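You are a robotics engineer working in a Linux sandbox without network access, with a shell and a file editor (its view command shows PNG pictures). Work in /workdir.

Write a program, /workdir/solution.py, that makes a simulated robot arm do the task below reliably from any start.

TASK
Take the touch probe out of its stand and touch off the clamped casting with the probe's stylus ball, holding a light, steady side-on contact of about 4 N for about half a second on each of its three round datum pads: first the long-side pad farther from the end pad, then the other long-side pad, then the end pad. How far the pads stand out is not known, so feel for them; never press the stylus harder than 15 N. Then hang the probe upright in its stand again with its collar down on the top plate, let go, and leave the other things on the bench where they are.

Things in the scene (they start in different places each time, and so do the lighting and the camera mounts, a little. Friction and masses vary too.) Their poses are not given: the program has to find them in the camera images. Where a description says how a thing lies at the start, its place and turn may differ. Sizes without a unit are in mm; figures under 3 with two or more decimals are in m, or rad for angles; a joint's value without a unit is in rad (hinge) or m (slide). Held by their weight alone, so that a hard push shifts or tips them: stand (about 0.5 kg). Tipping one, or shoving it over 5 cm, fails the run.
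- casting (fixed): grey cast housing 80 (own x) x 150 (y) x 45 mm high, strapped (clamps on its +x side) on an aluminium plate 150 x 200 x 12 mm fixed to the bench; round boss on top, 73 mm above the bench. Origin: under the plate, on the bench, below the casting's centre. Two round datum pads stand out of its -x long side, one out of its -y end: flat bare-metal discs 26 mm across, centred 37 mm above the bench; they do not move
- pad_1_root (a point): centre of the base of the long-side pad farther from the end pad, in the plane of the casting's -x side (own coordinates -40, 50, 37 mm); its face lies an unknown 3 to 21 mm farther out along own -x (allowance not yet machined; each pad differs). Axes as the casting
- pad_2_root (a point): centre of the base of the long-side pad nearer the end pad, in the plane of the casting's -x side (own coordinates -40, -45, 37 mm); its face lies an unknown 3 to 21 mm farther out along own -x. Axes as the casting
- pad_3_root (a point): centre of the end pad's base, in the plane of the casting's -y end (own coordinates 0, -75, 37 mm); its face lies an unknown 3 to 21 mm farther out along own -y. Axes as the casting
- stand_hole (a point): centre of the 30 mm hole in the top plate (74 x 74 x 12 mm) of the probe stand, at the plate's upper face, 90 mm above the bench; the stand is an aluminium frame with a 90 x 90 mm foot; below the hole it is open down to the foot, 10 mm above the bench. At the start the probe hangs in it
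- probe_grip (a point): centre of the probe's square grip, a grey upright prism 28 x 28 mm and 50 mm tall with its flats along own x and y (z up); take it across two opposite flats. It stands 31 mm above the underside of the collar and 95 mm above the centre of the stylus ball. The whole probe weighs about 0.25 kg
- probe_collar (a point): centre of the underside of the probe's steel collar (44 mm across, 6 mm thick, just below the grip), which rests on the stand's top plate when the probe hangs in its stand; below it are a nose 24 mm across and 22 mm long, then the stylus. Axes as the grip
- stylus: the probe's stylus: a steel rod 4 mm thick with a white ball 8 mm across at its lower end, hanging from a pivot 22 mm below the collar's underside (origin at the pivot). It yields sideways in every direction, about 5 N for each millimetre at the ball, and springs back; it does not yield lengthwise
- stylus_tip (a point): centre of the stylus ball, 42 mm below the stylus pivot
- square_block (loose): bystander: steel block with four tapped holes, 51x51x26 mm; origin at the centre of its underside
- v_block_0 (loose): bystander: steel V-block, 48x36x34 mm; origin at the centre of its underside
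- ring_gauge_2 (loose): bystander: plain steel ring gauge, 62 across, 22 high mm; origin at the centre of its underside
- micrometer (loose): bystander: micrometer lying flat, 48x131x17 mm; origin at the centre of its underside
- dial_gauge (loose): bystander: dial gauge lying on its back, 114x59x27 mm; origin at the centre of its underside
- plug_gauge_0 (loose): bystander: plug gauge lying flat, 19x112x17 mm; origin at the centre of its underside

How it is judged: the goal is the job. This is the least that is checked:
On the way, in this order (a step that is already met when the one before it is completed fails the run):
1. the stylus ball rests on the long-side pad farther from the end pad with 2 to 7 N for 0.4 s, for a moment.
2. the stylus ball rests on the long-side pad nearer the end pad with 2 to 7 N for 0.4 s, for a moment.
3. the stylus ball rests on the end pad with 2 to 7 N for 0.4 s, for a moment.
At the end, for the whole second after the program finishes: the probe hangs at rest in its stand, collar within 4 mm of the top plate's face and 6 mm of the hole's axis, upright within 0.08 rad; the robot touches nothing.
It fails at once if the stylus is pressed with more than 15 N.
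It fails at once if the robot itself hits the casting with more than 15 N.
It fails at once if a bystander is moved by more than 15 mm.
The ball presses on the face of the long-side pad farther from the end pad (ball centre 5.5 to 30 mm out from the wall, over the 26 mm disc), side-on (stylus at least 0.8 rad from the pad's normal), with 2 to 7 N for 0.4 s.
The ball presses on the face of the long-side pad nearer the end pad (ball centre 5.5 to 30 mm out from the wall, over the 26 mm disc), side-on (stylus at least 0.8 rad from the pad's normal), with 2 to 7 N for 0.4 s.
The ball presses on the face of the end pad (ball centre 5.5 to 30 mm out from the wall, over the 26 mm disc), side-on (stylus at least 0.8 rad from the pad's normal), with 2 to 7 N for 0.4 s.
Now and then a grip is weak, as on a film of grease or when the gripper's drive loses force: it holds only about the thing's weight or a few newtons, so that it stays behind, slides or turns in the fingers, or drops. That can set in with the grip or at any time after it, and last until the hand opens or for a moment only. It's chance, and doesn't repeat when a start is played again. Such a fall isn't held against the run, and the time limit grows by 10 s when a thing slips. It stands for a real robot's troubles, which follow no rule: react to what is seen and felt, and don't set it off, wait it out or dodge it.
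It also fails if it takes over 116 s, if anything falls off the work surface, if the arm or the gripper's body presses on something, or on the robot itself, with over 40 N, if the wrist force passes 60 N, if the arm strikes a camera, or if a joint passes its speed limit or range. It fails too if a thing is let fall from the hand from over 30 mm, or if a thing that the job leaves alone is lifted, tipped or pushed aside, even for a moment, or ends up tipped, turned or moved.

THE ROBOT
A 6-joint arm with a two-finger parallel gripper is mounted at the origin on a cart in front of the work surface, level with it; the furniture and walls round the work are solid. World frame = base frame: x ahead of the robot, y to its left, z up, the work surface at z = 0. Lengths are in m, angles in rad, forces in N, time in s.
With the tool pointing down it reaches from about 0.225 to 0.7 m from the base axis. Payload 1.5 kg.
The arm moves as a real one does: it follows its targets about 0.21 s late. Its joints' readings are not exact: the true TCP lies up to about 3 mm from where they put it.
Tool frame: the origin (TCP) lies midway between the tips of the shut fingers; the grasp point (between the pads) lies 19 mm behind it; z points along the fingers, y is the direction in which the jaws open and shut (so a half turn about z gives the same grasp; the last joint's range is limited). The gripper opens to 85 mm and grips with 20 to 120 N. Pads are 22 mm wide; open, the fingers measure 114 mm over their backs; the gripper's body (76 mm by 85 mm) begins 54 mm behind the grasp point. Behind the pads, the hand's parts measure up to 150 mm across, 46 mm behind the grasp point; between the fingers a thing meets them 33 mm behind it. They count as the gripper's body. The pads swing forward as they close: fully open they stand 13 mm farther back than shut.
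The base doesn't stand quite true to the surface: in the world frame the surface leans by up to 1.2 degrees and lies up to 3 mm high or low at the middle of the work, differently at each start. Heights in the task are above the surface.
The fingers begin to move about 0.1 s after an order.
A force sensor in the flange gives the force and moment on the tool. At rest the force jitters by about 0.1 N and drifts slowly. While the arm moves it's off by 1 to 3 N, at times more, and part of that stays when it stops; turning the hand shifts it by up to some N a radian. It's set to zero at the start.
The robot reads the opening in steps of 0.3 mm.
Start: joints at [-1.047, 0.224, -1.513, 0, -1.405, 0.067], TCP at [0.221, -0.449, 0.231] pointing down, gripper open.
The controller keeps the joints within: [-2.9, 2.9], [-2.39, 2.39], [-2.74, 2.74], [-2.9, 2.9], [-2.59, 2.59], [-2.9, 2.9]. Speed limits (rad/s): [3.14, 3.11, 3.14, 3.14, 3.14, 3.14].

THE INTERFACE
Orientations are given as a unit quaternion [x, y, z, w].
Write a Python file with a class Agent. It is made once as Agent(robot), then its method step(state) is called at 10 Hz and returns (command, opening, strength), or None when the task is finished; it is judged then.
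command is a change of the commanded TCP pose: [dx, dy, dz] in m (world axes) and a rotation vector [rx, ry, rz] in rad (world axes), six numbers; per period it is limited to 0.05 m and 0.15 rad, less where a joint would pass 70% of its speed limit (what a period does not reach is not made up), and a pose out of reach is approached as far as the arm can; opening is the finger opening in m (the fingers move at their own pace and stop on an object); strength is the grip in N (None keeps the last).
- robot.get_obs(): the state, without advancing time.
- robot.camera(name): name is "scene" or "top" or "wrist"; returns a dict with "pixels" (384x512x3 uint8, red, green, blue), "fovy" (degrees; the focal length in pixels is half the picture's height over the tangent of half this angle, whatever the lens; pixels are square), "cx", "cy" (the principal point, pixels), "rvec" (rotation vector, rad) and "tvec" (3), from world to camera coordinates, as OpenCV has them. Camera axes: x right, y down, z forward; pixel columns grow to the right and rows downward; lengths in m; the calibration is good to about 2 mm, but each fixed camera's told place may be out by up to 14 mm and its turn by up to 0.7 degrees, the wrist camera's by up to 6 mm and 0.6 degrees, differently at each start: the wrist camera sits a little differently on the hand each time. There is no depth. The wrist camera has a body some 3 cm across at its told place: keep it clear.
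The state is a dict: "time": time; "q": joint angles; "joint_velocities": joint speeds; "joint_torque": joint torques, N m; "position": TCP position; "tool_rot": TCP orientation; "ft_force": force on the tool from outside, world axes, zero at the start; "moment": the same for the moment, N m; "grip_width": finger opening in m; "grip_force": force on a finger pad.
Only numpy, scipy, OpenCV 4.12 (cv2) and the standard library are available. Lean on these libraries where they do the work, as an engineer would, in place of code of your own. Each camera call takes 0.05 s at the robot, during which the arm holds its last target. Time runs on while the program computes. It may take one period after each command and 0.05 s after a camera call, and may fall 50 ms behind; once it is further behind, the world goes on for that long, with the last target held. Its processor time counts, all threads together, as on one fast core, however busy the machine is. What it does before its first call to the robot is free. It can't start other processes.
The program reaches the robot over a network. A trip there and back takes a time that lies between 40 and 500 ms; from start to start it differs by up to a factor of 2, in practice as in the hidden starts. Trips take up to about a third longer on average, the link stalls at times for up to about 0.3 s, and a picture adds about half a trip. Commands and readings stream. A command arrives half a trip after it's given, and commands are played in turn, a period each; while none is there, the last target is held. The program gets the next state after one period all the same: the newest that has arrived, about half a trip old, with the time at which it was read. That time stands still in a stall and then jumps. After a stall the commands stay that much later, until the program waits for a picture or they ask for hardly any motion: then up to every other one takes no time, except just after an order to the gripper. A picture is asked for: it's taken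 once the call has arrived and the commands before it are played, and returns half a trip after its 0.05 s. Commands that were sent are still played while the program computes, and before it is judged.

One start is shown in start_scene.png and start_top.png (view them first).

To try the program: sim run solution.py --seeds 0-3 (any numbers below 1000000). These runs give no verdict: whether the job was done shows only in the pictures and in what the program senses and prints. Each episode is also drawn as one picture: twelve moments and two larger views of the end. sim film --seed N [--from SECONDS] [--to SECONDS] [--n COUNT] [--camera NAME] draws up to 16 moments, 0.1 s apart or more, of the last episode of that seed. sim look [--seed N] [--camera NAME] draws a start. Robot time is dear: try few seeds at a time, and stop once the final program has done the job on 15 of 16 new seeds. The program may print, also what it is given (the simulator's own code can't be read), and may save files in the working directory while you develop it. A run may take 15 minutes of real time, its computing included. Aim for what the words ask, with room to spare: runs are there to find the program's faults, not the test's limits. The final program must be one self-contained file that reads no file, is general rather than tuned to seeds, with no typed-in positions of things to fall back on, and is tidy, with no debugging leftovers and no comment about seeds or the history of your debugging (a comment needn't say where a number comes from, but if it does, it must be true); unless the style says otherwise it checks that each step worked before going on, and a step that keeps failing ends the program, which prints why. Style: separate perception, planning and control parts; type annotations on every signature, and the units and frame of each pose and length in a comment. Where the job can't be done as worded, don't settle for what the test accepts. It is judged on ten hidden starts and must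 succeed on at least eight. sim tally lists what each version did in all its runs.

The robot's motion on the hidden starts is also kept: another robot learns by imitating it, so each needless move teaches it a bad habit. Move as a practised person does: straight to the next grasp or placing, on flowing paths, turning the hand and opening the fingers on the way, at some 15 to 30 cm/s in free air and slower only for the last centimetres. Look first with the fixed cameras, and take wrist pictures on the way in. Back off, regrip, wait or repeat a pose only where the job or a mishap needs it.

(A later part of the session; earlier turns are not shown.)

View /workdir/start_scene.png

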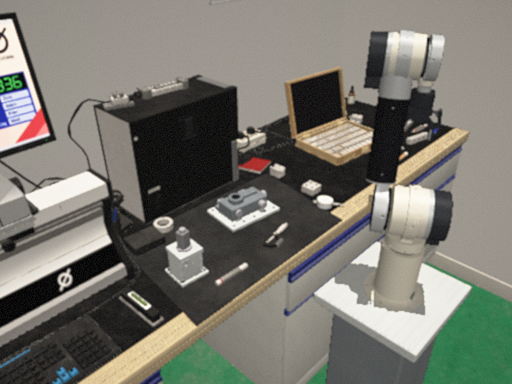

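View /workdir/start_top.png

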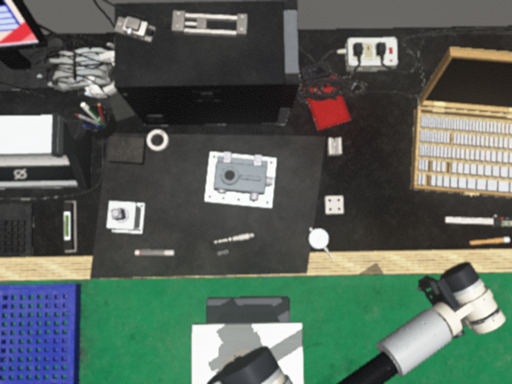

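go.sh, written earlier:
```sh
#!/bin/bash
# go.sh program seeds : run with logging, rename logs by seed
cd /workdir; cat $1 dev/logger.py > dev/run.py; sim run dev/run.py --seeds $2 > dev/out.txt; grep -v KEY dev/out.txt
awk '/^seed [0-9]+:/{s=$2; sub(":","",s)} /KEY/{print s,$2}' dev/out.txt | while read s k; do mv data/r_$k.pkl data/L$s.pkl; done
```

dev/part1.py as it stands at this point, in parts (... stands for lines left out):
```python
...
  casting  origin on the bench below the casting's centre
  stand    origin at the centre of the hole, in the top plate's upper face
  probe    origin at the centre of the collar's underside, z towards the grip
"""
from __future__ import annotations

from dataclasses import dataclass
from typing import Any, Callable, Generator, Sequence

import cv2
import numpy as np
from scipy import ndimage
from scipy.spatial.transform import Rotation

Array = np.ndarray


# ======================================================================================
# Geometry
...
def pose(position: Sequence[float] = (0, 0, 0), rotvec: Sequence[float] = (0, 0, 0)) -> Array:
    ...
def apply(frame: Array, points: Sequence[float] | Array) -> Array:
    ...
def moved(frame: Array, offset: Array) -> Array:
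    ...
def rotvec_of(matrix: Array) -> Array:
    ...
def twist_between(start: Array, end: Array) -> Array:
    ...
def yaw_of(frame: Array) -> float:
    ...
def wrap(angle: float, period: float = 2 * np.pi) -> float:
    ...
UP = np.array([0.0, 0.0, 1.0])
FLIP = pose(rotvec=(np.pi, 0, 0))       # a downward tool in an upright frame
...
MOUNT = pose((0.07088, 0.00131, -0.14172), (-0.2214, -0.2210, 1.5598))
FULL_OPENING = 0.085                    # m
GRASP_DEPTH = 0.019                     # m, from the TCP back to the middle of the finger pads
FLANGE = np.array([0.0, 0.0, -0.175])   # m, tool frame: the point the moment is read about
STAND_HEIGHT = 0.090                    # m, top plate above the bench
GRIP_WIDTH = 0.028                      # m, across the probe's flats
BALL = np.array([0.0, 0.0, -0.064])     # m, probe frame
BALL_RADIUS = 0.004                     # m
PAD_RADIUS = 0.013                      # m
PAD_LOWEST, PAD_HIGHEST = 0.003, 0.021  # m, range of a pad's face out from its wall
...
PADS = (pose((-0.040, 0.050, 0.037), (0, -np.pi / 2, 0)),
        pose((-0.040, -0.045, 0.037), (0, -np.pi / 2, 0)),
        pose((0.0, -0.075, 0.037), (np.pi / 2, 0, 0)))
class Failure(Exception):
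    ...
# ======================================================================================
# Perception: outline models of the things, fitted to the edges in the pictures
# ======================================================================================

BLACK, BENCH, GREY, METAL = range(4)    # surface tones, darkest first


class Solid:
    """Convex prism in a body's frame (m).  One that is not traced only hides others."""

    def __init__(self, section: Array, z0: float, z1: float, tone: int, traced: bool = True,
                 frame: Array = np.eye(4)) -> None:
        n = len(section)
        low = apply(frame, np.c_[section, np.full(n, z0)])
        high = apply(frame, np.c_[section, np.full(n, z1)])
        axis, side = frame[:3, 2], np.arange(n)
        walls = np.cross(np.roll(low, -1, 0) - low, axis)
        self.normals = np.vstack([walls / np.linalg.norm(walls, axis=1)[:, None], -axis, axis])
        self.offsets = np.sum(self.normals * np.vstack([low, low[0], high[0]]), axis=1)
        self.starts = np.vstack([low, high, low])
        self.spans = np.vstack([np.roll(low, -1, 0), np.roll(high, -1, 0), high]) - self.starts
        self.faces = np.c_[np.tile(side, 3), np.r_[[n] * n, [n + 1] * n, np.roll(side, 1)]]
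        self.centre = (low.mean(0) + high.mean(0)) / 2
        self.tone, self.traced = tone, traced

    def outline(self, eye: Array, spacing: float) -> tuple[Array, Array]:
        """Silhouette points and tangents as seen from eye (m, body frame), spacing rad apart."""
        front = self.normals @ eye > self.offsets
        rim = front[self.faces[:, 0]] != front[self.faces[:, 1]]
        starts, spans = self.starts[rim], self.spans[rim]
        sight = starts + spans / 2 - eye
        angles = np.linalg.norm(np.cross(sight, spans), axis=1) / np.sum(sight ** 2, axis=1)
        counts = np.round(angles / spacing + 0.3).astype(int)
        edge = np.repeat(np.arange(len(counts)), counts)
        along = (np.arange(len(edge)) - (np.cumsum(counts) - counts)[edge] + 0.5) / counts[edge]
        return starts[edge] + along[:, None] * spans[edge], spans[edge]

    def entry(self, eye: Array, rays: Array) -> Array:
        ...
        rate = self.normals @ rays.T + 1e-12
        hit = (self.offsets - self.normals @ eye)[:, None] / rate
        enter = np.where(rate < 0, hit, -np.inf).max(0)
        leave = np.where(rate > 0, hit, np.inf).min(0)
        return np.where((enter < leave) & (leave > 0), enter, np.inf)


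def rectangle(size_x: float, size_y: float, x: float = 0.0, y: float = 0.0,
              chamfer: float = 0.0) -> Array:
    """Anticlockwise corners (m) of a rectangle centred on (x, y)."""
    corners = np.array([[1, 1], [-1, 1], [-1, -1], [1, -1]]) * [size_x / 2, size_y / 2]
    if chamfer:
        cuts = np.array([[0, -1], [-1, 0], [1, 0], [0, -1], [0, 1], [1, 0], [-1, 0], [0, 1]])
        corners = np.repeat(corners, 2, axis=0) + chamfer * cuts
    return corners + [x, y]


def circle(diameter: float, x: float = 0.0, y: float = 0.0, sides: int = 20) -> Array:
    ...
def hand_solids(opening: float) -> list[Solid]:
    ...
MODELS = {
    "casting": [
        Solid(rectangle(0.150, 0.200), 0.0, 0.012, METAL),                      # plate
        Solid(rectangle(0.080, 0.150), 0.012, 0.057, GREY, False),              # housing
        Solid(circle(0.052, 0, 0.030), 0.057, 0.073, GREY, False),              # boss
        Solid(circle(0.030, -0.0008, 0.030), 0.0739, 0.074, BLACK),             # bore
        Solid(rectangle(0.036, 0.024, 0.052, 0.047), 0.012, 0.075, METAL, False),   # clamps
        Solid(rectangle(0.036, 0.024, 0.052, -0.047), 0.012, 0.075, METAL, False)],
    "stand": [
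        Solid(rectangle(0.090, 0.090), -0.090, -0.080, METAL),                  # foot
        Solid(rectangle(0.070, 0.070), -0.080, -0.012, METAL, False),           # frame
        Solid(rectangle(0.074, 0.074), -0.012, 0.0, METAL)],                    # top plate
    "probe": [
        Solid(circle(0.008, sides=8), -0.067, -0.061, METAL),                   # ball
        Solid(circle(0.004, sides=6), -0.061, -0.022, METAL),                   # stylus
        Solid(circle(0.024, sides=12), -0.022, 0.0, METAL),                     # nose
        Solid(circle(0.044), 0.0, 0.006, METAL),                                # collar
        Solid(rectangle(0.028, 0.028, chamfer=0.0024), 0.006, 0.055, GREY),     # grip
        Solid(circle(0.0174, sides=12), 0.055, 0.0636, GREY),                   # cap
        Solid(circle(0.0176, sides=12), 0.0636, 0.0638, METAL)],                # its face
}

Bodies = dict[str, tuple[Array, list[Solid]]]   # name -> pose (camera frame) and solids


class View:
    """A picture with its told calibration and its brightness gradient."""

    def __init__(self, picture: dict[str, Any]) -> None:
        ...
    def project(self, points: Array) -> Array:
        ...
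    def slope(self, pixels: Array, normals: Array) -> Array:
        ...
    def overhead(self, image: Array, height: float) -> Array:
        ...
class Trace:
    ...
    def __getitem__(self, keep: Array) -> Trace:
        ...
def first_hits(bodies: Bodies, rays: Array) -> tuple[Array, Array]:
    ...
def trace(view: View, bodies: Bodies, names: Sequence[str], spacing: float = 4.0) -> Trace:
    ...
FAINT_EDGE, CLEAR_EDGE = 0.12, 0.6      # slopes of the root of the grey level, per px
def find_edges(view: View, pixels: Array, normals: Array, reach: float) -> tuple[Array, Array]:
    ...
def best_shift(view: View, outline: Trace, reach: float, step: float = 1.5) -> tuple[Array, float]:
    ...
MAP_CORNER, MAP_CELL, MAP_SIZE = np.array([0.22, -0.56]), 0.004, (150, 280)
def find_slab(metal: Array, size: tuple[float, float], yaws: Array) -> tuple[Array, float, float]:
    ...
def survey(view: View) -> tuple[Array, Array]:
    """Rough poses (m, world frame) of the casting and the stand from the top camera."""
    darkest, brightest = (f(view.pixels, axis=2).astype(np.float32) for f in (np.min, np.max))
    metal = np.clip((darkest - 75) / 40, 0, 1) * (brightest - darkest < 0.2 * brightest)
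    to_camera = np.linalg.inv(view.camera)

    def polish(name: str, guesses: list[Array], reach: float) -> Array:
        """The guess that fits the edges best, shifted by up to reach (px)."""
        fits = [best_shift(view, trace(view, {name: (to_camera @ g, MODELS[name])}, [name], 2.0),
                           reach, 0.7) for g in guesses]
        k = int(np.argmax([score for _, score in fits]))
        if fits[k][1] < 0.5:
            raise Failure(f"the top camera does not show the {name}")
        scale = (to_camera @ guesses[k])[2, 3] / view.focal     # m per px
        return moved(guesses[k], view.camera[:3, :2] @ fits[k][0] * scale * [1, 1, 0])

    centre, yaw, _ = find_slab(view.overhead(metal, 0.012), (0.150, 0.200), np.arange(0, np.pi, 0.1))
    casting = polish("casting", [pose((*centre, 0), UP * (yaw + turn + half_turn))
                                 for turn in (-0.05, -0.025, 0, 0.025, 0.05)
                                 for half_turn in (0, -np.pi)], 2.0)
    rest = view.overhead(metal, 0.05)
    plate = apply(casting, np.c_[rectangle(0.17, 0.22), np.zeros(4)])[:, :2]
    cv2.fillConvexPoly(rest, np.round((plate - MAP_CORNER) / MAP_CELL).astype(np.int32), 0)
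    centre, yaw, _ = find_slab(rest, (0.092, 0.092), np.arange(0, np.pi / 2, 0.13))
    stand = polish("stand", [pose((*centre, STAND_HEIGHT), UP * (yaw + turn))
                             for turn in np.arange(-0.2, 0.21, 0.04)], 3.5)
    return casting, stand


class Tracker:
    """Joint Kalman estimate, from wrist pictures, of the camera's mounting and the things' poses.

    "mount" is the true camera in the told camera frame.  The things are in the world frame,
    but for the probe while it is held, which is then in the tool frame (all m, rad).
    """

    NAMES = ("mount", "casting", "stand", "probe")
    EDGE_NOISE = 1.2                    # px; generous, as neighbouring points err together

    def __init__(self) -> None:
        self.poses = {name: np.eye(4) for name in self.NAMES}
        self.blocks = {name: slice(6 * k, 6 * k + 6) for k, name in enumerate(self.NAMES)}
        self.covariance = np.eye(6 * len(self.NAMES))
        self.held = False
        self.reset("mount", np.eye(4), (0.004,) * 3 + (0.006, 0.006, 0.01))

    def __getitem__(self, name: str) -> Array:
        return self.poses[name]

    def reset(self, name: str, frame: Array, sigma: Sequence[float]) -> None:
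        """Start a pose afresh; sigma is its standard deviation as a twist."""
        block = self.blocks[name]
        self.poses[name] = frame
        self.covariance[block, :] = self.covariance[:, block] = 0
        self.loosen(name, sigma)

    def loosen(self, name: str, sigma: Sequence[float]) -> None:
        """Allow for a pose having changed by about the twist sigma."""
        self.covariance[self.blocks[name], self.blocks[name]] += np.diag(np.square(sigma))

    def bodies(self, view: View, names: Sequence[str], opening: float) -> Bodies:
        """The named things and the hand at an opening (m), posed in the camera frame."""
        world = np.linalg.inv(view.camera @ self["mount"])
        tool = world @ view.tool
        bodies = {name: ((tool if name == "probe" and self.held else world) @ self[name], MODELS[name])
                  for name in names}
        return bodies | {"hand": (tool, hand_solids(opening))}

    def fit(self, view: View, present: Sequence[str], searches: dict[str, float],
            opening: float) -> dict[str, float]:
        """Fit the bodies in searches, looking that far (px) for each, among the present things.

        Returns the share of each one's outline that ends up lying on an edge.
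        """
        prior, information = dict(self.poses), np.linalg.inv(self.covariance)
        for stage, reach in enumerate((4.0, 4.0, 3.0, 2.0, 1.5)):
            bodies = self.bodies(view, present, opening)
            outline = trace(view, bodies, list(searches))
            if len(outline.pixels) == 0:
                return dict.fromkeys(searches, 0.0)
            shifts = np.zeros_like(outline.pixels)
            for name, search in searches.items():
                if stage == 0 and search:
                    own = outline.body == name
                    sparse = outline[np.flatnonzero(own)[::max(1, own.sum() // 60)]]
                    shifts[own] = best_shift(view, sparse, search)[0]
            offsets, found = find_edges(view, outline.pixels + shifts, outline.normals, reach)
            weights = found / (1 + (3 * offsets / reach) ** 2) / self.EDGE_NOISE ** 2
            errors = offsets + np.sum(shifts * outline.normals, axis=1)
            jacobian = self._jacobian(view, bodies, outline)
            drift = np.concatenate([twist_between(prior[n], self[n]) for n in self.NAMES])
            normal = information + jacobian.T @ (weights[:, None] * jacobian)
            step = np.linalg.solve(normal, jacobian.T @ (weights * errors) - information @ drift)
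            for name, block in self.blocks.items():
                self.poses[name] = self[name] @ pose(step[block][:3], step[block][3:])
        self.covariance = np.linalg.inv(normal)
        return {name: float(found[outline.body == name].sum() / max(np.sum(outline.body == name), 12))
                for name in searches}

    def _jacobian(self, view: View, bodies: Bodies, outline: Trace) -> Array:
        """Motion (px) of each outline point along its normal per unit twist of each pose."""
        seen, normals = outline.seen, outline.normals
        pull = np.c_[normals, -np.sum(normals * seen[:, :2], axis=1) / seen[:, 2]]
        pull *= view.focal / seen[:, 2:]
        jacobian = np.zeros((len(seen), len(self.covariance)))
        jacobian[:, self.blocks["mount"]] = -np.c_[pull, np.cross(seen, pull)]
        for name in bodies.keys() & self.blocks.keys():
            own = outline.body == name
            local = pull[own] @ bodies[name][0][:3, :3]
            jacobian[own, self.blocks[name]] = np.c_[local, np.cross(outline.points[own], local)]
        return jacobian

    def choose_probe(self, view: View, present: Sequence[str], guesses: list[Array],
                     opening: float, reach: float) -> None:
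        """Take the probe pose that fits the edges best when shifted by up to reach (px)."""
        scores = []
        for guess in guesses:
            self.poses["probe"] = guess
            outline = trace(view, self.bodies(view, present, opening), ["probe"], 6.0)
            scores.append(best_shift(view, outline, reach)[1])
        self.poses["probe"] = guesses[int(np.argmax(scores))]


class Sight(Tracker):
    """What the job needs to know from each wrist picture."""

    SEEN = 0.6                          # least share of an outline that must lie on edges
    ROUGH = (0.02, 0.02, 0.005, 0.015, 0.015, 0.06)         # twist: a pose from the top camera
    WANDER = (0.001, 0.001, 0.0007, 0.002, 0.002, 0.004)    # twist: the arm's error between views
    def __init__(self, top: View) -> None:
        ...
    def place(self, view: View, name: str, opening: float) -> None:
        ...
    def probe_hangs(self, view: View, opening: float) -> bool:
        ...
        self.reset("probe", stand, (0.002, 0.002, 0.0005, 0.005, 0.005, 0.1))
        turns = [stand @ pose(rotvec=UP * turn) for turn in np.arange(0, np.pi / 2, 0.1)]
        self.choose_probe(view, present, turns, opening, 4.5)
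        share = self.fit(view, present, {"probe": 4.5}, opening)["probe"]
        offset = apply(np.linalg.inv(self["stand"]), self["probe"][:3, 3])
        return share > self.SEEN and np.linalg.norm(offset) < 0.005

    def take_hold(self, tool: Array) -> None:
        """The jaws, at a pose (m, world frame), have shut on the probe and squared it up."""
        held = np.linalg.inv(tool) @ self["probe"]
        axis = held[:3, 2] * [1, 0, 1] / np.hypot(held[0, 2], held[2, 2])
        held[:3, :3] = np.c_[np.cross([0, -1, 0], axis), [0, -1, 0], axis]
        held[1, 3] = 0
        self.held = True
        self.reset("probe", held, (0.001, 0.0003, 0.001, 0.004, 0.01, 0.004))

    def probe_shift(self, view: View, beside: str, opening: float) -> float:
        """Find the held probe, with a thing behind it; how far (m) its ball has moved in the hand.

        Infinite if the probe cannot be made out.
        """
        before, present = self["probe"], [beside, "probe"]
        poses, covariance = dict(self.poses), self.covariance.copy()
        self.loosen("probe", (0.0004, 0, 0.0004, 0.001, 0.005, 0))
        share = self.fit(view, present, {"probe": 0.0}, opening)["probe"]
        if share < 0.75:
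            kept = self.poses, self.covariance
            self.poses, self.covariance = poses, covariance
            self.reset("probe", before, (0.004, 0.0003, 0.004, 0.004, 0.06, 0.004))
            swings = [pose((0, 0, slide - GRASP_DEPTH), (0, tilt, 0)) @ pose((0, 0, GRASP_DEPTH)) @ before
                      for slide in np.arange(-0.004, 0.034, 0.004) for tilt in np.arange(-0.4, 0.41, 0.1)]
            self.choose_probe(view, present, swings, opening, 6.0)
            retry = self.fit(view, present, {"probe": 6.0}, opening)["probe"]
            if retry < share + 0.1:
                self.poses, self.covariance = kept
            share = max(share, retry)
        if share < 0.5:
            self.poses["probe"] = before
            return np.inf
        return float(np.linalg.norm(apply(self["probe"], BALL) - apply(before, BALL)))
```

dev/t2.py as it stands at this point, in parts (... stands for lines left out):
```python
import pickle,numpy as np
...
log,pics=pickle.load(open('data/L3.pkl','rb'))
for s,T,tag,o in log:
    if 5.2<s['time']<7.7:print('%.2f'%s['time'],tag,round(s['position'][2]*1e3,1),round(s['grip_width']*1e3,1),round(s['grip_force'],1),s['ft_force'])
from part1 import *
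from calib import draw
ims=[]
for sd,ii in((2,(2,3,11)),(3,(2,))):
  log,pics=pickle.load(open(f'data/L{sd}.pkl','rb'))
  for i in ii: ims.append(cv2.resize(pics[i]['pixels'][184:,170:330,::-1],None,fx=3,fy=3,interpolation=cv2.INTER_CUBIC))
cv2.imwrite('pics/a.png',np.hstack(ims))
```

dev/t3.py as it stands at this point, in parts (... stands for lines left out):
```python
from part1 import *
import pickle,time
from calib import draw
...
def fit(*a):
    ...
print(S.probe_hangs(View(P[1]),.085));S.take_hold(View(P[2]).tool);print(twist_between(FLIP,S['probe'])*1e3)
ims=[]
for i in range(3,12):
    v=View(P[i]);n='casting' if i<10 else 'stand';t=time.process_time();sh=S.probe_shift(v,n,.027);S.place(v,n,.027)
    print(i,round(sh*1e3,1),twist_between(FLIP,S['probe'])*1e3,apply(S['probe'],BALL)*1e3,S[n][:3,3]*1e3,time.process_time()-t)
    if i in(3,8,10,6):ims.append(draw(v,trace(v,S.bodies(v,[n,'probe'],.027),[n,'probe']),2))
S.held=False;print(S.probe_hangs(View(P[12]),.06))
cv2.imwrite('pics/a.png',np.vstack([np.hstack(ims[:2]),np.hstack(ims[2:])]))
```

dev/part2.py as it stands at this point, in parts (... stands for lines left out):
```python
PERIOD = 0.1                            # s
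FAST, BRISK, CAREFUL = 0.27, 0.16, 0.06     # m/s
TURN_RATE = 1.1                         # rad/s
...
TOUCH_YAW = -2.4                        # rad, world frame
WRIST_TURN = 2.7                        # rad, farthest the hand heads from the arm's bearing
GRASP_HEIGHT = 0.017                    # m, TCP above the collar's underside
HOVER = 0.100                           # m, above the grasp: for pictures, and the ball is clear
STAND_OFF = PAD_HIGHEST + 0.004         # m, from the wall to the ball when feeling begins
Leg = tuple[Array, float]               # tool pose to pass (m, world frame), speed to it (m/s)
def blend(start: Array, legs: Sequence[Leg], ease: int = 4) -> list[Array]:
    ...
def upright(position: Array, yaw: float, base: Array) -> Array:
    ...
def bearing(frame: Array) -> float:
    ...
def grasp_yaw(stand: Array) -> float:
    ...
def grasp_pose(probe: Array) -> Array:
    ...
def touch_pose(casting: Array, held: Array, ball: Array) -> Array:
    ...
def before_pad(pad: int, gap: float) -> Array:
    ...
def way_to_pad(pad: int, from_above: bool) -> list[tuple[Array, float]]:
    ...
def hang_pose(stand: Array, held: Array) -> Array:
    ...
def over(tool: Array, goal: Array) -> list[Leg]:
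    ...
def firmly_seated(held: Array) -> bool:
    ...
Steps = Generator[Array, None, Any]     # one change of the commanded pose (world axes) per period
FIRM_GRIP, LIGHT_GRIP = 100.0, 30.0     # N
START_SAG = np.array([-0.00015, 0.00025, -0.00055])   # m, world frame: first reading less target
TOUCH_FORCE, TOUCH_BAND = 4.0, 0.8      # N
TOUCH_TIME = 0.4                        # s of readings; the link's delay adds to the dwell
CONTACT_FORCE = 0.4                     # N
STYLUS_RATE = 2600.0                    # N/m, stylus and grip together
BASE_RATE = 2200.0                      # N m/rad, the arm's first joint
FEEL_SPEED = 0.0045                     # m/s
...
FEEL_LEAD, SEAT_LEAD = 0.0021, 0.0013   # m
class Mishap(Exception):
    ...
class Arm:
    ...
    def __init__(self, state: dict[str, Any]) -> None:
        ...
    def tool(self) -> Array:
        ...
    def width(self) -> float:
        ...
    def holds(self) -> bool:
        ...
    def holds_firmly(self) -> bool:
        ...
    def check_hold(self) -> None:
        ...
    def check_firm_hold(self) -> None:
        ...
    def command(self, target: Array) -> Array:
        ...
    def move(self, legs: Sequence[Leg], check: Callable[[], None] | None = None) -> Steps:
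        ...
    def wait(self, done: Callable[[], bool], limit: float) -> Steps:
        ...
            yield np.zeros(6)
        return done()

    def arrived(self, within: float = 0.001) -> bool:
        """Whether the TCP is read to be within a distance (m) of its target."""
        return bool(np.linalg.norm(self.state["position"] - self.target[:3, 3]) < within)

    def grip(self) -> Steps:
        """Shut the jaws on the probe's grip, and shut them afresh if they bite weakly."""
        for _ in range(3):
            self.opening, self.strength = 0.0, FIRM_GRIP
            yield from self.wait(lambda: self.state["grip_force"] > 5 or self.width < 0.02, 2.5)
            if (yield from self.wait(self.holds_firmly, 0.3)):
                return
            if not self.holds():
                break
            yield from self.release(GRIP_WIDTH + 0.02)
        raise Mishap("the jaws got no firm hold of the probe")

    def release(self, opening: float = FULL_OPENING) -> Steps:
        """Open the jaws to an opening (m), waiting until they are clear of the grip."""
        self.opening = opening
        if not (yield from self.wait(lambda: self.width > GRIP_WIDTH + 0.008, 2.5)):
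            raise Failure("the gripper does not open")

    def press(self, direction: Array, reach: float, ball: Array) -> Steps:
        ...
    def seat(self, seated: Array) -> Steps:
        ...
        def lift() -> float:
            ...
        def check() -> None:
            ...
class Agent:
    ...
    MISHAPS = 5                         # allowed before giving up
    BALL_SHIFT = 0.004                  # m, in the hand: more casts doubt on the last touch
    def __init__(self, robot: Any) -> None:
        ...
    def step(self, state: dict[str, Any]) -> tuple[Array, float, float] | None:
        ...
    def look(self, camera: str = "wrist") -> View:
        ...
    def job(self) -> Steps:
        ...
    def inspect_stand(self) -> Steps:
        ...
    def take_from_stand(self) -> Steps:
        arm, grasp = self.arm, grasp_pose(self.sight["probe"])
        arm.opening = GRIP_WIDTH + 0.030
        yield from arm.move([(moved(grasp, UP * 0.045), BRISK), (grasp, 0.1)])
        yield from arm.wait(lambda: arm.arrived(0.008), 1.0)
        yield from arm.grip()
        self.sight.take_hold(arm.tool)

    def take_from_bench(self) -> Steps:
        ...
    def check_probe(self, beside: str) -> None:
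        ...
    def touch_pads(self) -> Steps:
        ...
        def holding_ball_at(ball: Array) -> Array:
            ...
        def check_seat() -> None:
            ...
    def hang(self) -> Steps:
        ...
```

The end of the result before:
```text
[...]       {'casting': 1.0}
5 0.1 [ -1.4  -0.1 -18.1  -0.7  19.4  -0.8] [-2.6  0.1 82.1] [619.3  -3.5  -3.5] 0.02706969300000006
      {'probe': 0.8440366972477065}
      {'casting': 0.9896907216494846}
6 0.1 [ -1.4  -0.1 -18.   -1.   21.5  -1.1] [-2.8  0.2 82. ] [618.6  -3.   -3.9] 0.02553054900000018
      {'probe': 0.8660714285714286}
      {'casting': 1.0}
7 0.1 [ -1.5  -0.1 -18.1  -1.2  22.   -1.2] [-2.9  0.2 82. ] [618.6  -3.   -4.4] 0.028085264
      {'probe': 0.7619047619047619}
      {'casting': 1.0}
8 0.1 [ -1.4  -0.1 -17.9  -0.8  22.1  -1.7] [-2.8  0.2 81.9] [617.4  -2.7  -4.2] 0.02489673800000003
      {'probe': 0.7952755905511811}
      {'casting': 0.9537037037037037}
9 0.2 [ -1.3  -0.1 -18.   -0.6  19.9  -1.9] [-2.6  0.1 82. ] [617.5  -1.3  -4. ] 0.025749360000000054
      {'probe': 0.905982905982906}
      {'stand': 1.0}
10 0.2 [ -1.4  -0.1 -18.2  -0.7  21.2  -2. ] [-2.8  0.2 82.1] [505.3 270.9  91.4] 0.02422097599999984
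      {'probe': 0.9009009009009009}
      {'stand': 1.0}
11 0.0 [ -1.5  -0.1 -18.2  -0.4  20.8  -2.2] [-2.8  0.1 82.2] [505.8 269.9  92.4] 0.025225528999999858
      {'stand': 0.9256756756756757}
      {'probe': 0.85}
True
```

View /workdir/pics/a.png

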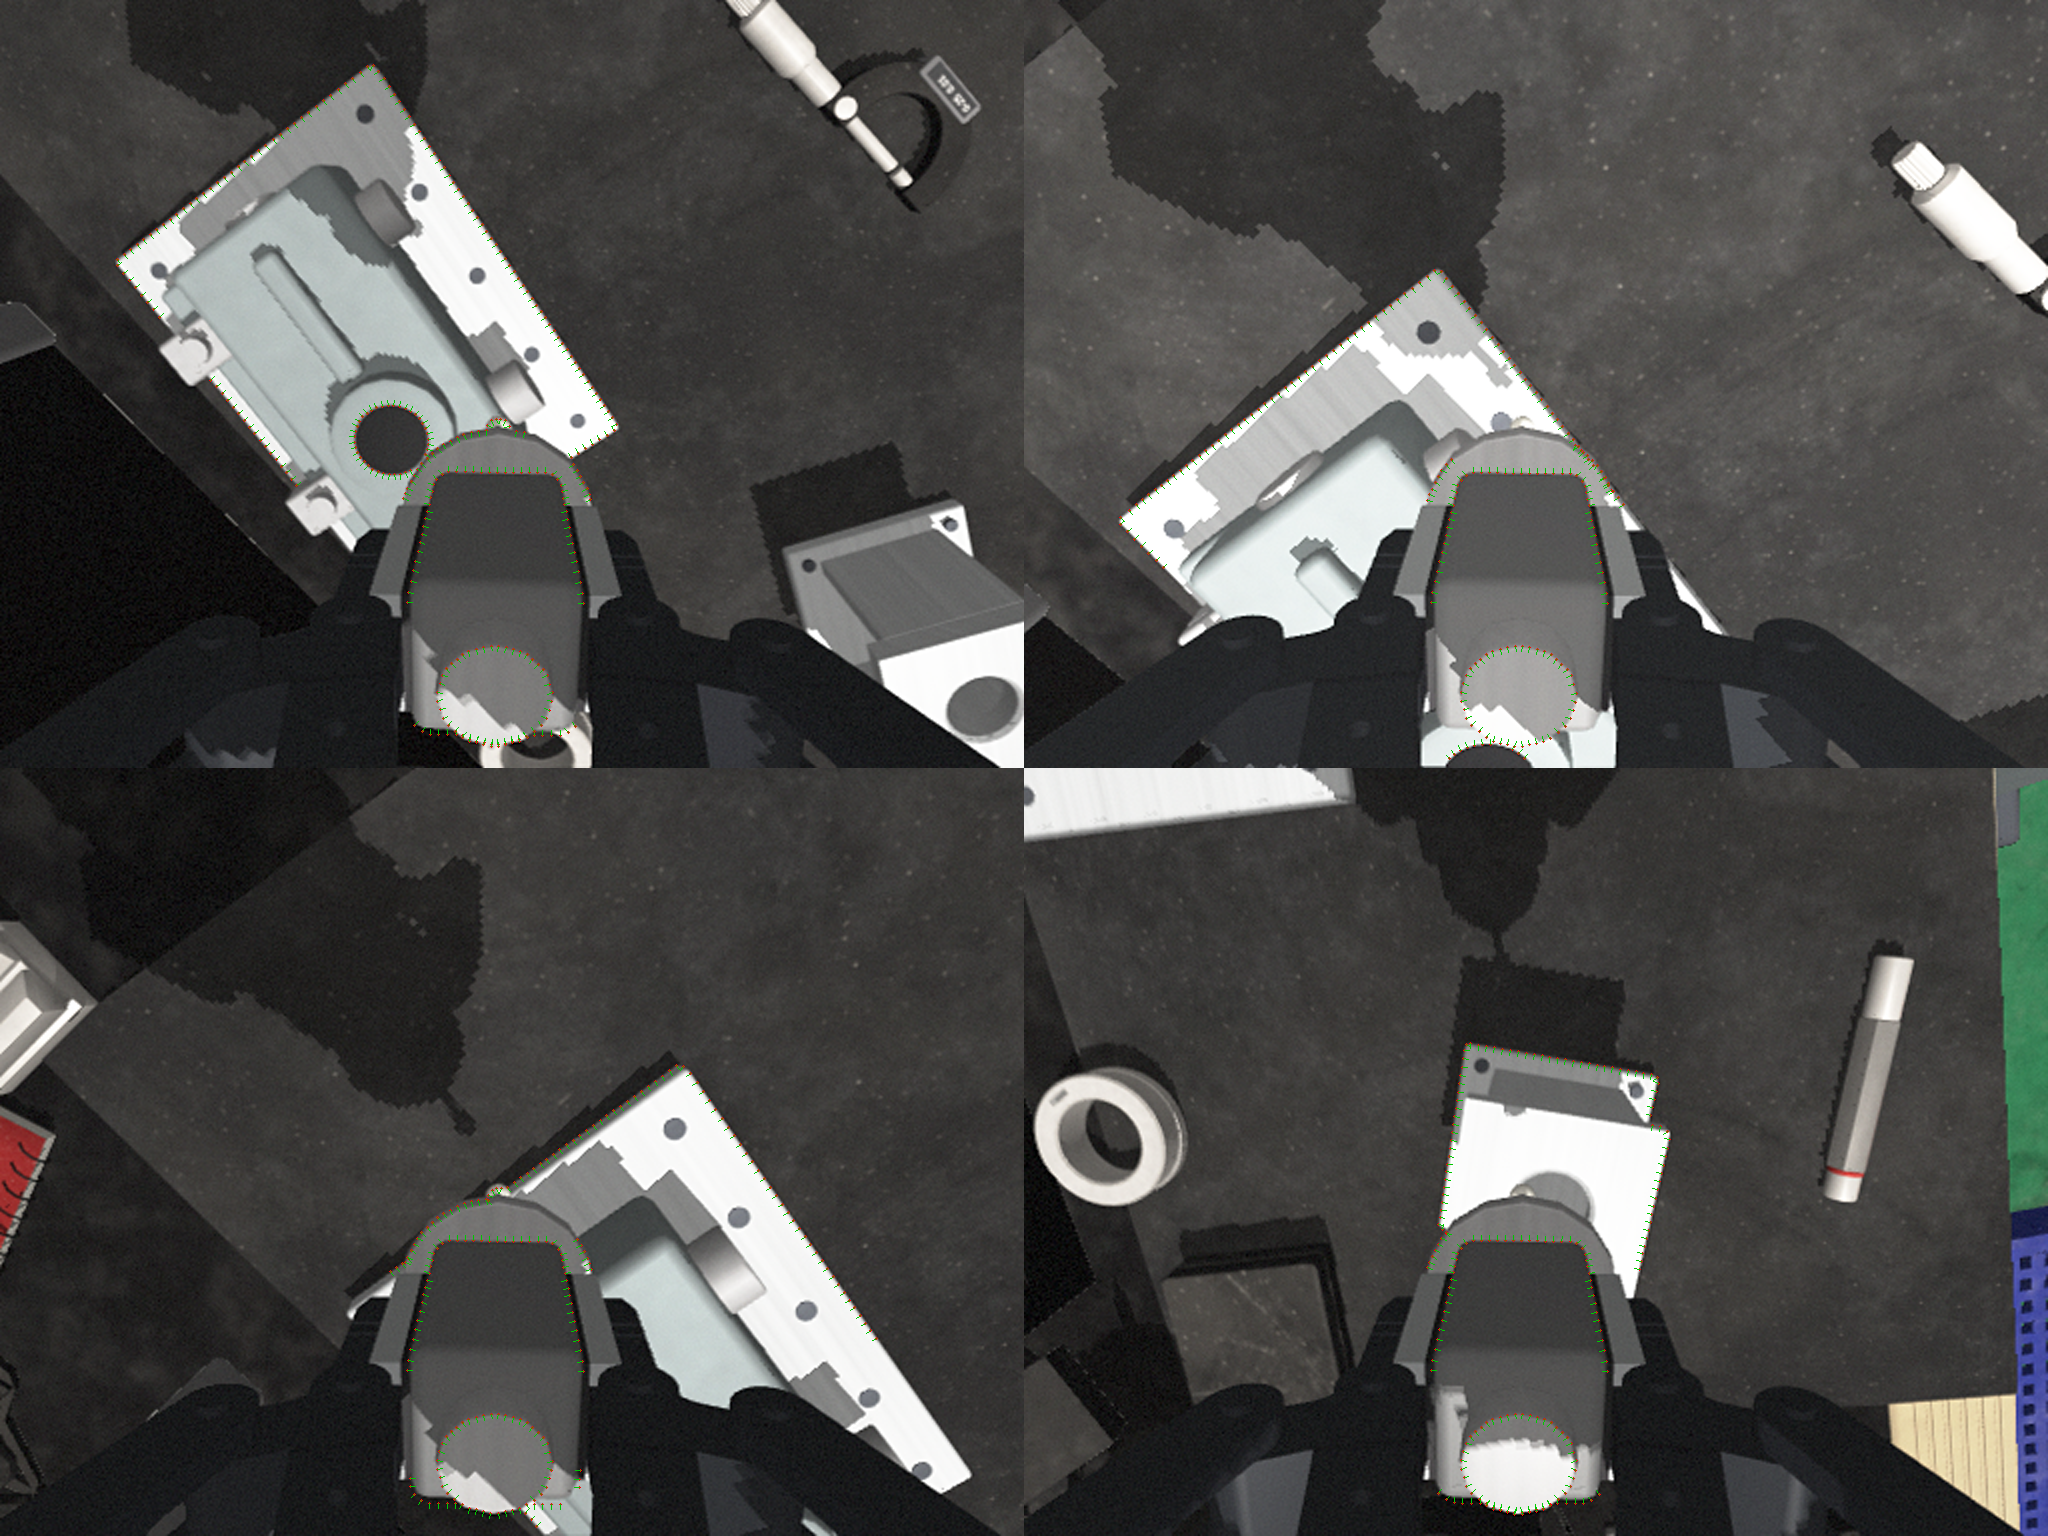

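```bash
cd /workdir; python3 - <<'E'
s=open('dev/part1.py').read()
a=s.index("class Solid:");b=s.index("    def outline(self")
s=s[:a]+'''class Solid:
    """Convex hull of points (m, a body's frame).  One that is not traced only hides others."""

    def __init__(self, points: Array, tone: int, traced: bool = True) -> None:
        hull = ConvexHull(points)
        planes, plane_of = np.unique(hull.equations.round(7) + 0.0, axis=0, return_inverse=True)
        self.normals, self.offsets = planes[:, :3], -planes[:, 3]
        face, corner = np.nonzero(plane_of[hull.neighbors] > plane_of[:, None])
        self.faces = np.c_[plane_of[face], plane_of[hull.neighbors[face, corner]]]
        self.starts = points[hull.simplices[face, corner - 1]]
        self.spans = points[hull.simplices[face, corner - 2]] - self.starts
        self.centre = points.mean(0)
        self.tone, self.traced = tone, traced

'''+s[b:]
s=s.replace('''        counts = np.round(angles / spacing + 0.3).astype(int)
        edge = np.repeat(np.arange(len(counts)), counts)
        along = (np.arange(len(edge)) - (np.cumsum(counts) - counts)[edge] + 0.5) / counts[edge]
''','''        ends = np.cumsum(angles)
        marks = np.arange(spacing / 2, angles.sum(), spacing)
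        edge = np.minimum(np.searchsorted(ends, marks), len(ends) - 1)
        along = 1 - (ends[edge] - marks) / angles[edge]
''')
a=s.index("def rectangle(");b=s.index("Bodies = dict")
s=s[:a]+'''def box(size_x: float, size_y: float, z0: float, z1: float, x: float = 0.0, y: float = 0.0) -> Array:
    """Corners (m) of a box from height z0 to z1, centred on (x, y)."""
    return np.array([(x + i * size_x / 2, y + j * size_y / 2, z)
                     for z in (z0, z1) for i, j in ((1, 1), (-1, 1), (-1, -1), (1, -1))])


def cylinder(diameter: float, z0: float, z1: float, x: float = 0.0, y: float = 0.0) -> Array:
    """Corners (m) of a prism that stands for a cylinder from height z0 to z1 about (x, y)."""
    return np.array([(x + diameter / 2 * np.cos(a), y + diameter / 2 * np.sin(a), z)
                     for z in (z0, z1) for a in np.arange(16) * np.pi / 8])


def rounded(core: Array, radius: float) -> Array:
    """Points (m) about a core whose hull is the core grown by a radius (m) all round."""
    ways = np.array([w for w in np.ndindex(3, 3, 3) if w != (1, 1, 1)]) - 1.0
    ways /= np.linalg.norm(ways, axis=1)[:, None]
    return (core.reshape(-1, 1, 3) + radius * ways).reshape(-1, 3)


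@lru_cache(maxsize=None)
def hand_solids(opening: float) -> list[Solid]:
    """Fingers (m, tool frame) at an opening (m); their grey flanks are traced when wide open."""
    tip = -0.0141 * (opening / FULL_OPENING) ** 2.5
    wide = opening > FULL_OPENING - 0.001
    solids = []
    for side in (1, -1):
        face = side * opening / 2
        solids += [
            Solid(box(0.0002, 0.005, tip - 0.036, tip, 0.011, face + side * 0.0046), GREY, wide),
            Solid(box(0.0218, 0.016, tip - 0.038, tip, 0, face + side * 0.008), BLACK, False),
            Solid(box(0.036, 0.050, -0.09, tip - 0.040, 0, face + side * 0.027), BLACK, False)]
    return solids


# Sizes in m, each in its thing's own frame.
MODELS = {
    "casting": [
        Solid(box(0.150, 0.200, 0.0, 0.012), METAL),                            # plate
        Solid(box(0.080, 0.150, 0.012, 0.057), GREY, False),                    # housing
        Solid(cylinder(0.052, 0.057, 0.073, 0, 0.030), GREY, False),            # boss
        Solid(cylinder(0.0304, 0.0739, 0.074, -0.0008, 0.030), BLACK),          # bore
        Solid(box(0.036, 0.024, 0.012, 0.075, 0.052, 0.047), METAL, False),     # clamps
        Solid(box(0.036, 0.024, 0.012, 0.075, 0.052, -0.047), METAL, False)],
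    "stand": [
        Solid(box(0.090, 0.090, -0.090, -0.080), METAL),                        # foot
        Solid(box(0.070, 0.070, -0.080, -0.012), METAL, False),                 # frame
        Solid(box(0.074, 0.074, -0.012, 0.0), METAL)],                          # top plate
    "probe": [
        Solid(rounded(BALL, 0.0042), METAL),                                    # ball
        Solid(cylinder(0.004, -0.061, -0.022), METAL),                          # stylus
        Solid(cylinder(0.024, -0.022, 0.0), METAL),                             # nose
        Solid(cylinder(0.044, 0.0, 0.006), METAL),                              # collar
        Solid(rounded(box(0.022, 0.022, 0.009, 0.053), 0.003), GREY),           # grip
        Solid(cylinder(0.0178, 0.056, 0.0638), GREY),                           # cap
        Solid(cylinder(0.0180, 0.0638, 0.064), METAL)],                         # its face
}

'''+s[b:]
s=s.replace("np.c_[rectangle(0.17, 0.22), np.zeros(4)]","box(0.17, 0.22, 0, 0)[:4]").replace("from scipy import ndimage\n","from scipy.spatial import ConvexHull\n").replace("from typing","from functools import lru_cache\nfrom typing")
open('dev/part1.py','w').write(s)
E
python3 dev/t3.py | grep -v '^  '
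cat > dev/t4.py <<'E'
from part1 import *
import pickle
np.set_printoptions(suppress=True,precision=2,linewidth=200)
ims=[]
for sd,i,n in((2,2,'stand'),(3,2,'stand'),(2,3,'casting'),(2,8,'casting')):
    log,P=pickle.load(open(f'data/L{sd}.pkl','rb'))
    S=Sight(View(P[0]));S.probe_hangs(View(P[1]),.085);print('probe in stand',twist_between(S['stand'],S['probe'])*1e3);S.take_hold(View(P[2]).tool);print(twist_between(FLIP,S['probe'])*1e3)
    v=View(P[i]);S.place(v,n,.027)
    for k in range(4):S.probe_shift(v,n,.027)
    print('  ',twist_between(FLIP,S['probe'])*1e3, twist_between(S['stand'],v.tool@S['probe'])*1e3)
    t=trace(v,S.bodies(v,[n,'probe'],.027),['probe'],2)
    im=cv2.resize(v.pixels[194:,190:310,::-1],None,fx=4*1,fy=4,interpolation=cv2.INTER_CUBIC)
    for p in t.pixels: cv2.circle(im,tuple(((p-(190,194)+.5)*4-.5).round().astype(int)),1,(0,0,255),-1)
    ims.append(im)
cv2.imwrite('pics/a.png',np.hstack(ims))
E
python3 dev/t4.py
```

View /workdir/pics/a.png

```text
True
[  0.4   0.  -17.9   0.    4.3   0. ]
3 0.4 [ -0.1  -0.  -18.3   0.5   0.5  -0.2] [-0.1  0.  82.3] [618.8  -4.8  -4.2] 0.03013316899999996
4 0.1 [ -0.3  -0.1 -18.3   0.    1.8  -0.8] [-0.4  0.1 82.3] [619.6  -3.1  -3.7] 0.020124998999999866
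5 0.1 [ -0.2  -0.1 -18.3  -0.3   1.2  -1.2] [-0.3  0.1 82.3] [619.6  -3.1  -3.6] 0.019721148000000133
6 0.1 [ -0.3  -0.1 -18.3  -0.6   2.1  -1.6] [-0.4  0.1 82.3] [618.9  -2.6  -4. ] 0.018830616999999883
7 0.2 [ -0.3  -0.1 -18.4  -0.7   1.1  -1.8] [-0.3  0.1 82.4] [618.8  -2.6  -4.4] 0.019128516000000095
8 0.3 [ -0.4  -0.1 -18.3  -0.8   3.7  -2.1] [-0.6  0.1 82.3] [617.5  -2.3  -4.1] 0.018306755000000008
9 0.4 [ -0.2  -0.1 -18.4  -0.6   0.5  -2.2] [-0.2  0.1 82.4] [617.5  -2.3  -4. ] 0.018684666000000183
10 0.2 [ -0.4  -0.1 -18.5  -0.8   2.1  -2.4] [-0.5  0.1 82.5] [505.3 271.5  91. ] 0.017368653999999983
11 0.0 [ -0.4  -0.1 -18.5  -0.6   1.7  -2.6] [-0.5  0.1 82.5] [506.  270.4  92.3] 0.018260324999999966
True
probe in stand [ -0.68  -0.13  -0.34   0.65  -2.54 172.52]
[  0.36   0.   -17.93   0.     4.25   0.  ]
   [ -0.09  -0.03 -18.16  -0.76   0.35  -1.64] [    0.47    -0.32    -1.67   -14.81    -1.26 -2950.66]
probe in stand [  -0.46    0.21   -0.26   -0.64   -0.84 1347.82]
[  0.57   0.   -14.51   0.     8.55   0.  ]
   [  0.08  -0.   -14.49   0.63   2.26  -0.52] [    0.37     0.34    -0.68   -19.01     7.43 -1790.04]
probe in stand [ -0.68  -0.13  -0.34   0.65  -2.54 172.52]
[  0.36   0.   -17.93   0.     4.25   0.  ]
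   [ -0.21   0.01 -18.36   1.03   0.75  -1.47] [-200.59 -144.22  105.31   -3.29    9.86 2805.82]
probe in stand [ -0.68  -0.13  -0.34   0.65  -2.54 172.52]
[  0.36   0.   -17.93   0.     4.25   0.  ]
   [ -0.1   -0.06 -17.79  -0.55   4.64  -0.68] [-322.26 -227.17    5.13   -6.29    3.06 2758.47]
```

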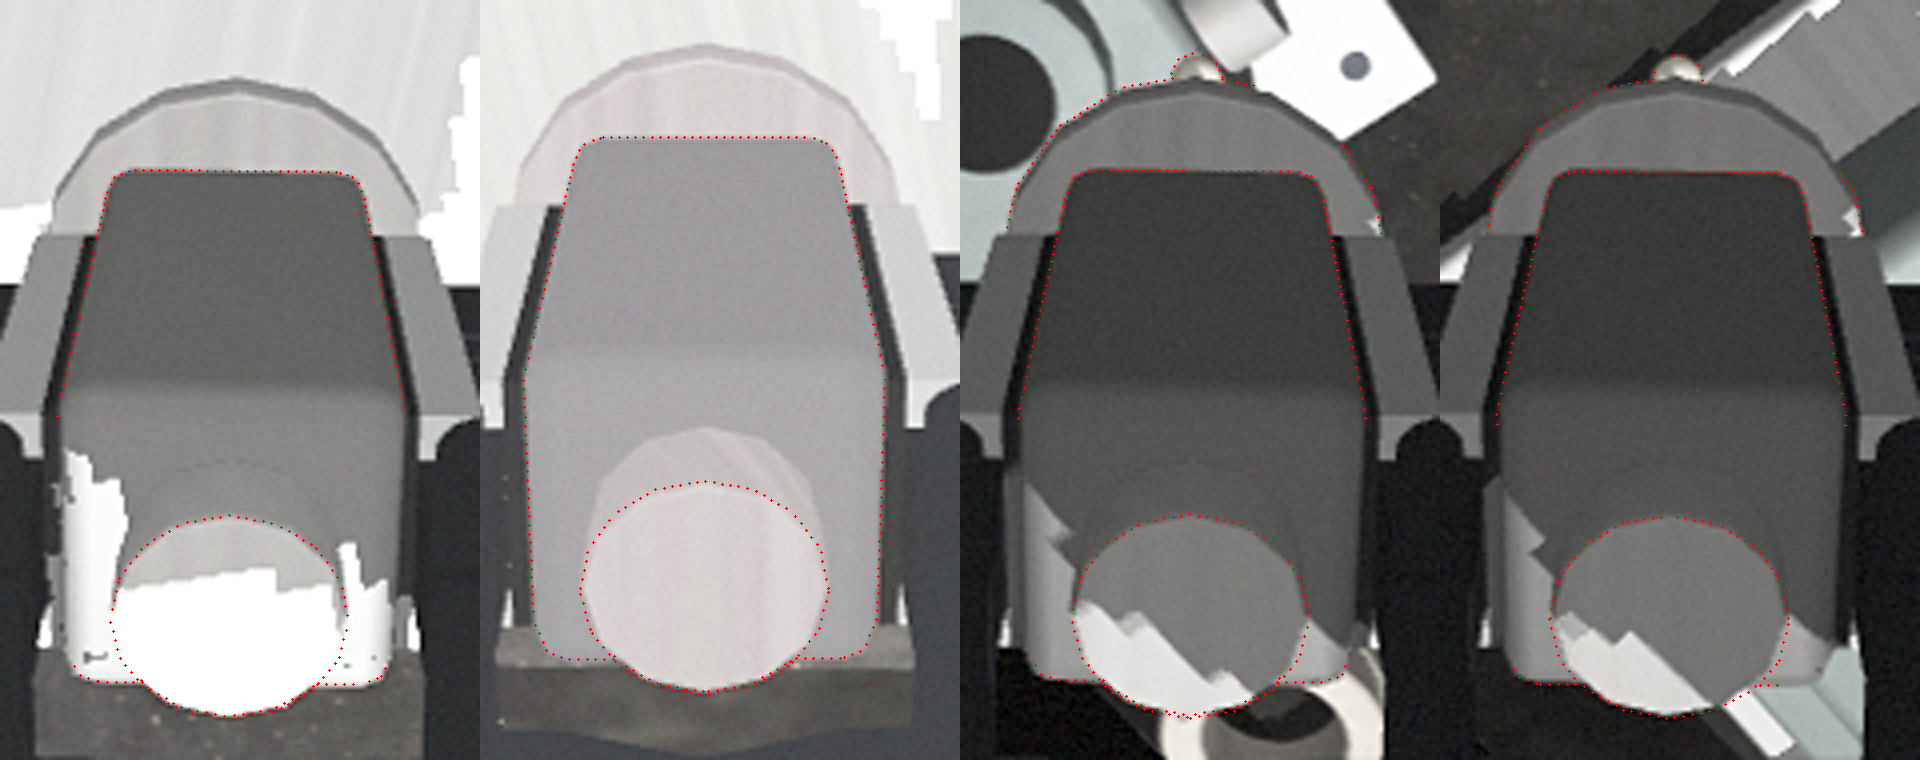

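```bash
cd /workdir; python3 - <<'E'
s=open('dev/part1.py').read()
a=s.index("    def take_hold");b=s.index("    def probe_shift")
s=s[:a]+'''    def take_hold(self, view: View, opening: float) -> None:
        """The jaws have shut on the probe, to an opening (m), and squared it up between them."""
        held = np.linalg.inv(view.tool) @ self["probe"]
        axis = held[:3, 2] * [1, 0, 1] / np.hypot(held[0, 2], held[2, 2])
        held[:3, :3] = np.c_[np.cross([0, -1, 0], axis), [0, -1, 0], axis]
        held[1, 3] = 0
        self.held = True
        self.reset("probe", held, (0.001, 0.0003, 0.002, 0.004, 0.01, 0.004))
        self.probe_shift(view, "stand", opening)

    def note_seat(self, view: View, opening: float) -> None:
        """The held probe still rests in the stand, which tells the top plate's height closely."""
        self.place(view, "stand", opening)
        stand = self["stand"].copy()
        stand[2, 3] = (view.tool @ self["probe"])[2, 3]
        self.reset("stand", stand, (0.0005, 0.0005, 0.0001, 0.004, 0.004, 0.01))

'''+s[b:]
s=s.replace("WANDER = (0.001, 0.001, 0.0007,","WANDER = (0.001, 0.001, 0.0004,")
open('dev/part1.py','w').write(s)
s=open('dev/part2.py').read()
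a=s.index("    def grip(self)");b=s.index("    def release")
s=s[:a]+'''    def shut(self) -> Steps:
        """Order the jaws shut, and give them the time they need."""
        self.opening, self.strength = 0.0, FIRM_GRIP
        yield from [np.zeros(6)] * 4

'''+s[b:]
s=s.replace('''        yield from arm.grip()
        self.sight.take_hold(arm.tool)
''','''        view = yield from self.grip()
        self.sight.note_seat(view, arm.width)

    def grip(self) -> Steps:
        """Shut the jaws on the probe, afresh if they bite weakly; returns a picture of the hold."""
        arm = self.arm
        for _ in range(3):
            yield from arm.shut()
            view = self.look()
            if (yield from arm.wait(arm.holds_firmly, 0.4)):
                self.sight.take_hold(view, arm.width)
                return view
            if not arm.holds():
                break
            print(f"{arm.state['time']:.1f} s: the jaws bite weakly.")
            yield from arm.release(GRIP_WIDTH + 0.020)
        raise Mishap("the jaws got no firm hold of the probe")
''')
open('dev/part2.py','w').write(s)
E
cat > dev/build.sh <<'E'
cd /workdir; cat dev/part1.py dev/part2.py > dev/dbg.py; grep -v '#DBG' dev/dbg.py > solution.py
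E
sh dev/build.sh; dev/go.sh dev/dbg.py 4-7
```

```text
seed 4: stopped at 116.01 s: out of time (116.01 s, 0.18 s of it while the program computed)
  peaks (forces smoothed over 0.04 s; joint_speed as a share of its limit): {'wrist_N': 10.69, 'joint_speed': 0.26}
  printed:
    look casting 0.3 [ -0.6   0.  -19.7   1.1 -12.5   0.4] [567.8  13.   -3. ]
    look casting 0.3 [ -0.5  -0.  -20.    0.5 -15.6   0.4] [566.3  13.4  -2.9]
    31.3 s: the touch force would not settle.
    look casting 0.3 [ -0.6  -0.  -20.2   0.2 -17.6   0.3] [566.4  13.1  -3.1]
    look casting 0.1 [ -0.6  -0.  -20.3  -0.1 -18.4   0.4] [566.3  13.6  -2.9]
    55.1 s: the touch force would not settle.
    look casting 0.1 [ -0.7  -0.  -20.4  -0.3 -19.2   0.5] [566.4  13.1  -3.1]
    look casting 0.0 [ -0.7  -0.  -20.4  -0.5 -19.1   0.5] [566.4  13.5  -3.1]
    78.7 s: the touch force would not settle.
    look casting 0.1 [ -0.7  -0.  -20.5  -0.6 -19.6   0.6] [566.5  13.2  -3.2]
    look casting 0.0 [ -0.7  -0.  -20.5  -0.8 -19.4   0.6] [566.4  13.5  -3.2]
    102.3 s: the touch force would not settle.
    look casting 0.0 [ -0.7  -0.  -20.5  -0.8 -19.5   0.6] [566.5  13.2  -3.4]
    look casting 0.1 [ -0.7  -0.1 -20.4  -0.9 -19.    0.6] [566.4  13.6  -3.3]
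    Pad 1 touched off, about 11 mm out from its wall.
    look casting 0.0 [ -0.7  -0.1 -20.4  -0.9 -19.1  -0. ] [564.8  13.5  -3.3]
seed 5: stopped at 126.01 s: out of time (126.01 s, 0.19 s of it while the program computed)
  peaks (forces smoothed over 0.04 s; joint_speed as a share of its limit): {'wrist_N': 11.73, 'joint_speed': 0.32}
  printed:
    6.9 s: the grip has gone weak.
    8.1 s: the probe has left the fingers.
    look casting 0.1 [ -0.1   0.1 -17.5  -0.1  -6.9   0. ] [587.9 -31.2  -7.9]
    look casting 0.2 [ -0.1   0.  -17.6  -0.4  -8.4  -0. ] [587.2 -30.8  -8.2]
    Pad 1 touched off, about 8 mm out from its wall.
    look casting 0.1 [ -0.1  -0.  -17.7  -0.3  -8.5   0.2] [586.1 -30.2  -8.6]
    44.4 s: the touch force would not settle.
    look casting 0.0 [ -0.1  -0.  -17.7  -0.4  -8.6   0.3] [585.5 -30.2  -8.6]
    look casting 0.1 [ -0.2  -0.  -17.8  -0.3  -8.6   0.4] [585.8 -30.   -8.7]
    68.2 s: the touch force would not settle.
    look casting 0.0 [ -0.2  -0.  -17.8  -0.5  -8.7   0.5] [585.6 -30.2  -8.7]
    look casting 0.0 [ -0.2  -0.  -17.8  -0.4  -8.5   0.6] [585.9 -29.9  -8.7]
    91.9 s: the touch force would not settle.
    look casting 0.0 [ -0.2  -0.  -17.8  -0.5  -8.8   0.8] [585.6 -30.1  -8.6]
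    look casting 0.0 [ -0.2  -0.  -17.8  -0.4  -8.4   0.8] [586.  -29.9  -8.8]
    Pad 2 touched off, about 5 mm out from its wall.
    look casting 0.2 [ -0.3  -0.  -18.   -0.3  -8.    0.8] [583.7 -28.   -8.2]
seed 6: stopped at 126.01 s: out of time (126.01 s, 0.4 s of it while the program computed)
  peaks (forces smoothed over 0.04 s; joint_speed as a share of its limit): {'wrist_N': 12.08, 'joint_speed': 0.29}
  printed:
    8.3 s: the grip has gone weak.
    look stand 5.1 [  0.1   0.  -23.9   0.7 -25.5   0.1] [476.9 278.2  95.2]
    look casting 0.3 [ -0.    0.  -18.4   0.9  -8.9  -0.2] [550.5 -30.2   1.2]
    look casting 0.2 [  0.1  -0.  -18.5   0.7 -10.8  -0.2] [549.7 -29.8   1. ]
    41.4 s: the touch force would not settle.
    look casting 0.1 [  0.1   0.  -18.6   0.9 -11.7  -0.3] [549.7 -30.    0.8]
    look casting 0.1 [  0.   -0.  -18.6   0.8 -12.2  -0.2] [549.7 -29.8   0.8]
    64.9 s: the touch force would not settle.
    look casting 0.0 [  0.    0.  -18.6   1.  -12.3  -0.4] [549.8 -30.    0.7]
    look casting 0.0 [  0.   -0.  -18.7   0.9 -12.5  -0.3] [549.7 -29.8   0.7]
    Pad 1 touched off, about 10 mm out from its wall.
    look casting 0.1 [  0.   -0.  -18.8   1.  -13.2  -0.8] [548.2 -29.4   0.8]
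    Pad 2 touched off, about 21 mm out from its wall.
    look casting 0.2 [ -0.   -0.  -18.7   1.5 -12.2  -1.2] [546.6 -28.9   1.3]
    105.7 s: the touch force would not settle.
    look casting 0.1 [  0.1  -0.  -18.7   1.4 -12.8  -1.2] [547.  -28.2   1. ]
    look casting 0.0 [  0.1  -0.  -18.7   1.5 -12.8  -1.3] [546.5 -28.9   1.3]
seed 7: ran (112.4 s, 0.25 s of it while the program computed)
  peaks (forces smoothed over 0.04 s; joint_speed as a share of its limit): {'wrist_N': 13.03, 'joint_speed': 0.38}
  printed:
    look casting 0.1 [ -0.3   0.  -18.3   0.   -7.4   0.2] [620.8 -47.5  -2.5]
    look casting 0.2 [ -0.3   0.  -18.5   0.4  -8.3   0.2] [622.2 -47.4  -2.8]
    29.1 s: the touch force would not settle.
    look casting 0.1 [ -0.4   0.  -18.5   0.3  -8.    0.2] [622.  -47.7  -2.9]
    look casting 0.1 [ -0.4   0.  -18.6   0.4  -8.4   0.2] [622.4 -47.4  -3. ]
    52.5 s: the touch force would not settle.
    look casting 0.1 [ -0.4   0.  -18.5   0.3  -7.7   0.2] [622.1 -47.6  -2.9]
    look casting 0.2 [ -0.4   0.  -18.7   0.3  -8.4   0.3] [622.5 -47.3  -3. ]
    Pad 1 touched off, about 7 mm out from its wall.
    look casting 0.0 [ -0.4  -0.  -18.7   0.4  -8.4  -0.2] [620.8 -47.1  -3. ]
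    Pad 2 touched off, about 11 mm out from its wall.
    look casting 0.2 [ -0.4  -0.  -18.5   0.7  -7.6  -0.6] [619.4 -46.4  -2.7]
    95.7 s: the touch force would not settle.
    look casting 0.0 [ -0.4  -0.  -18.5   1.   -7.5  -0.6] [619.6 -46.1  -2.7]
    look casting 0.0 [ -0.4  -0.  -18.5   1.2  -8.1  -0.6] [619.4 -46.5  -2.6]
    Pad 3 touched off, about 7 mm out from its wall.
    look stand 0.1 [ -0.5   0.  -18.8   1.2  -6.4  -0.4] [ 519.5 -277.1   81.3]
    Done: three pads touched off, and the probe hangs in its stand.
seed 4 drawn, picture: /workdir/pics/film_16_4.png
seed 5 drawn, picture: /workdir/pics/film_16_5.png
seed 6 drawn, picture: /workdir/pics/film_16_6.png
seed 7 drawn, picture: /workdir/pics/film_16_7.png
4 run
```

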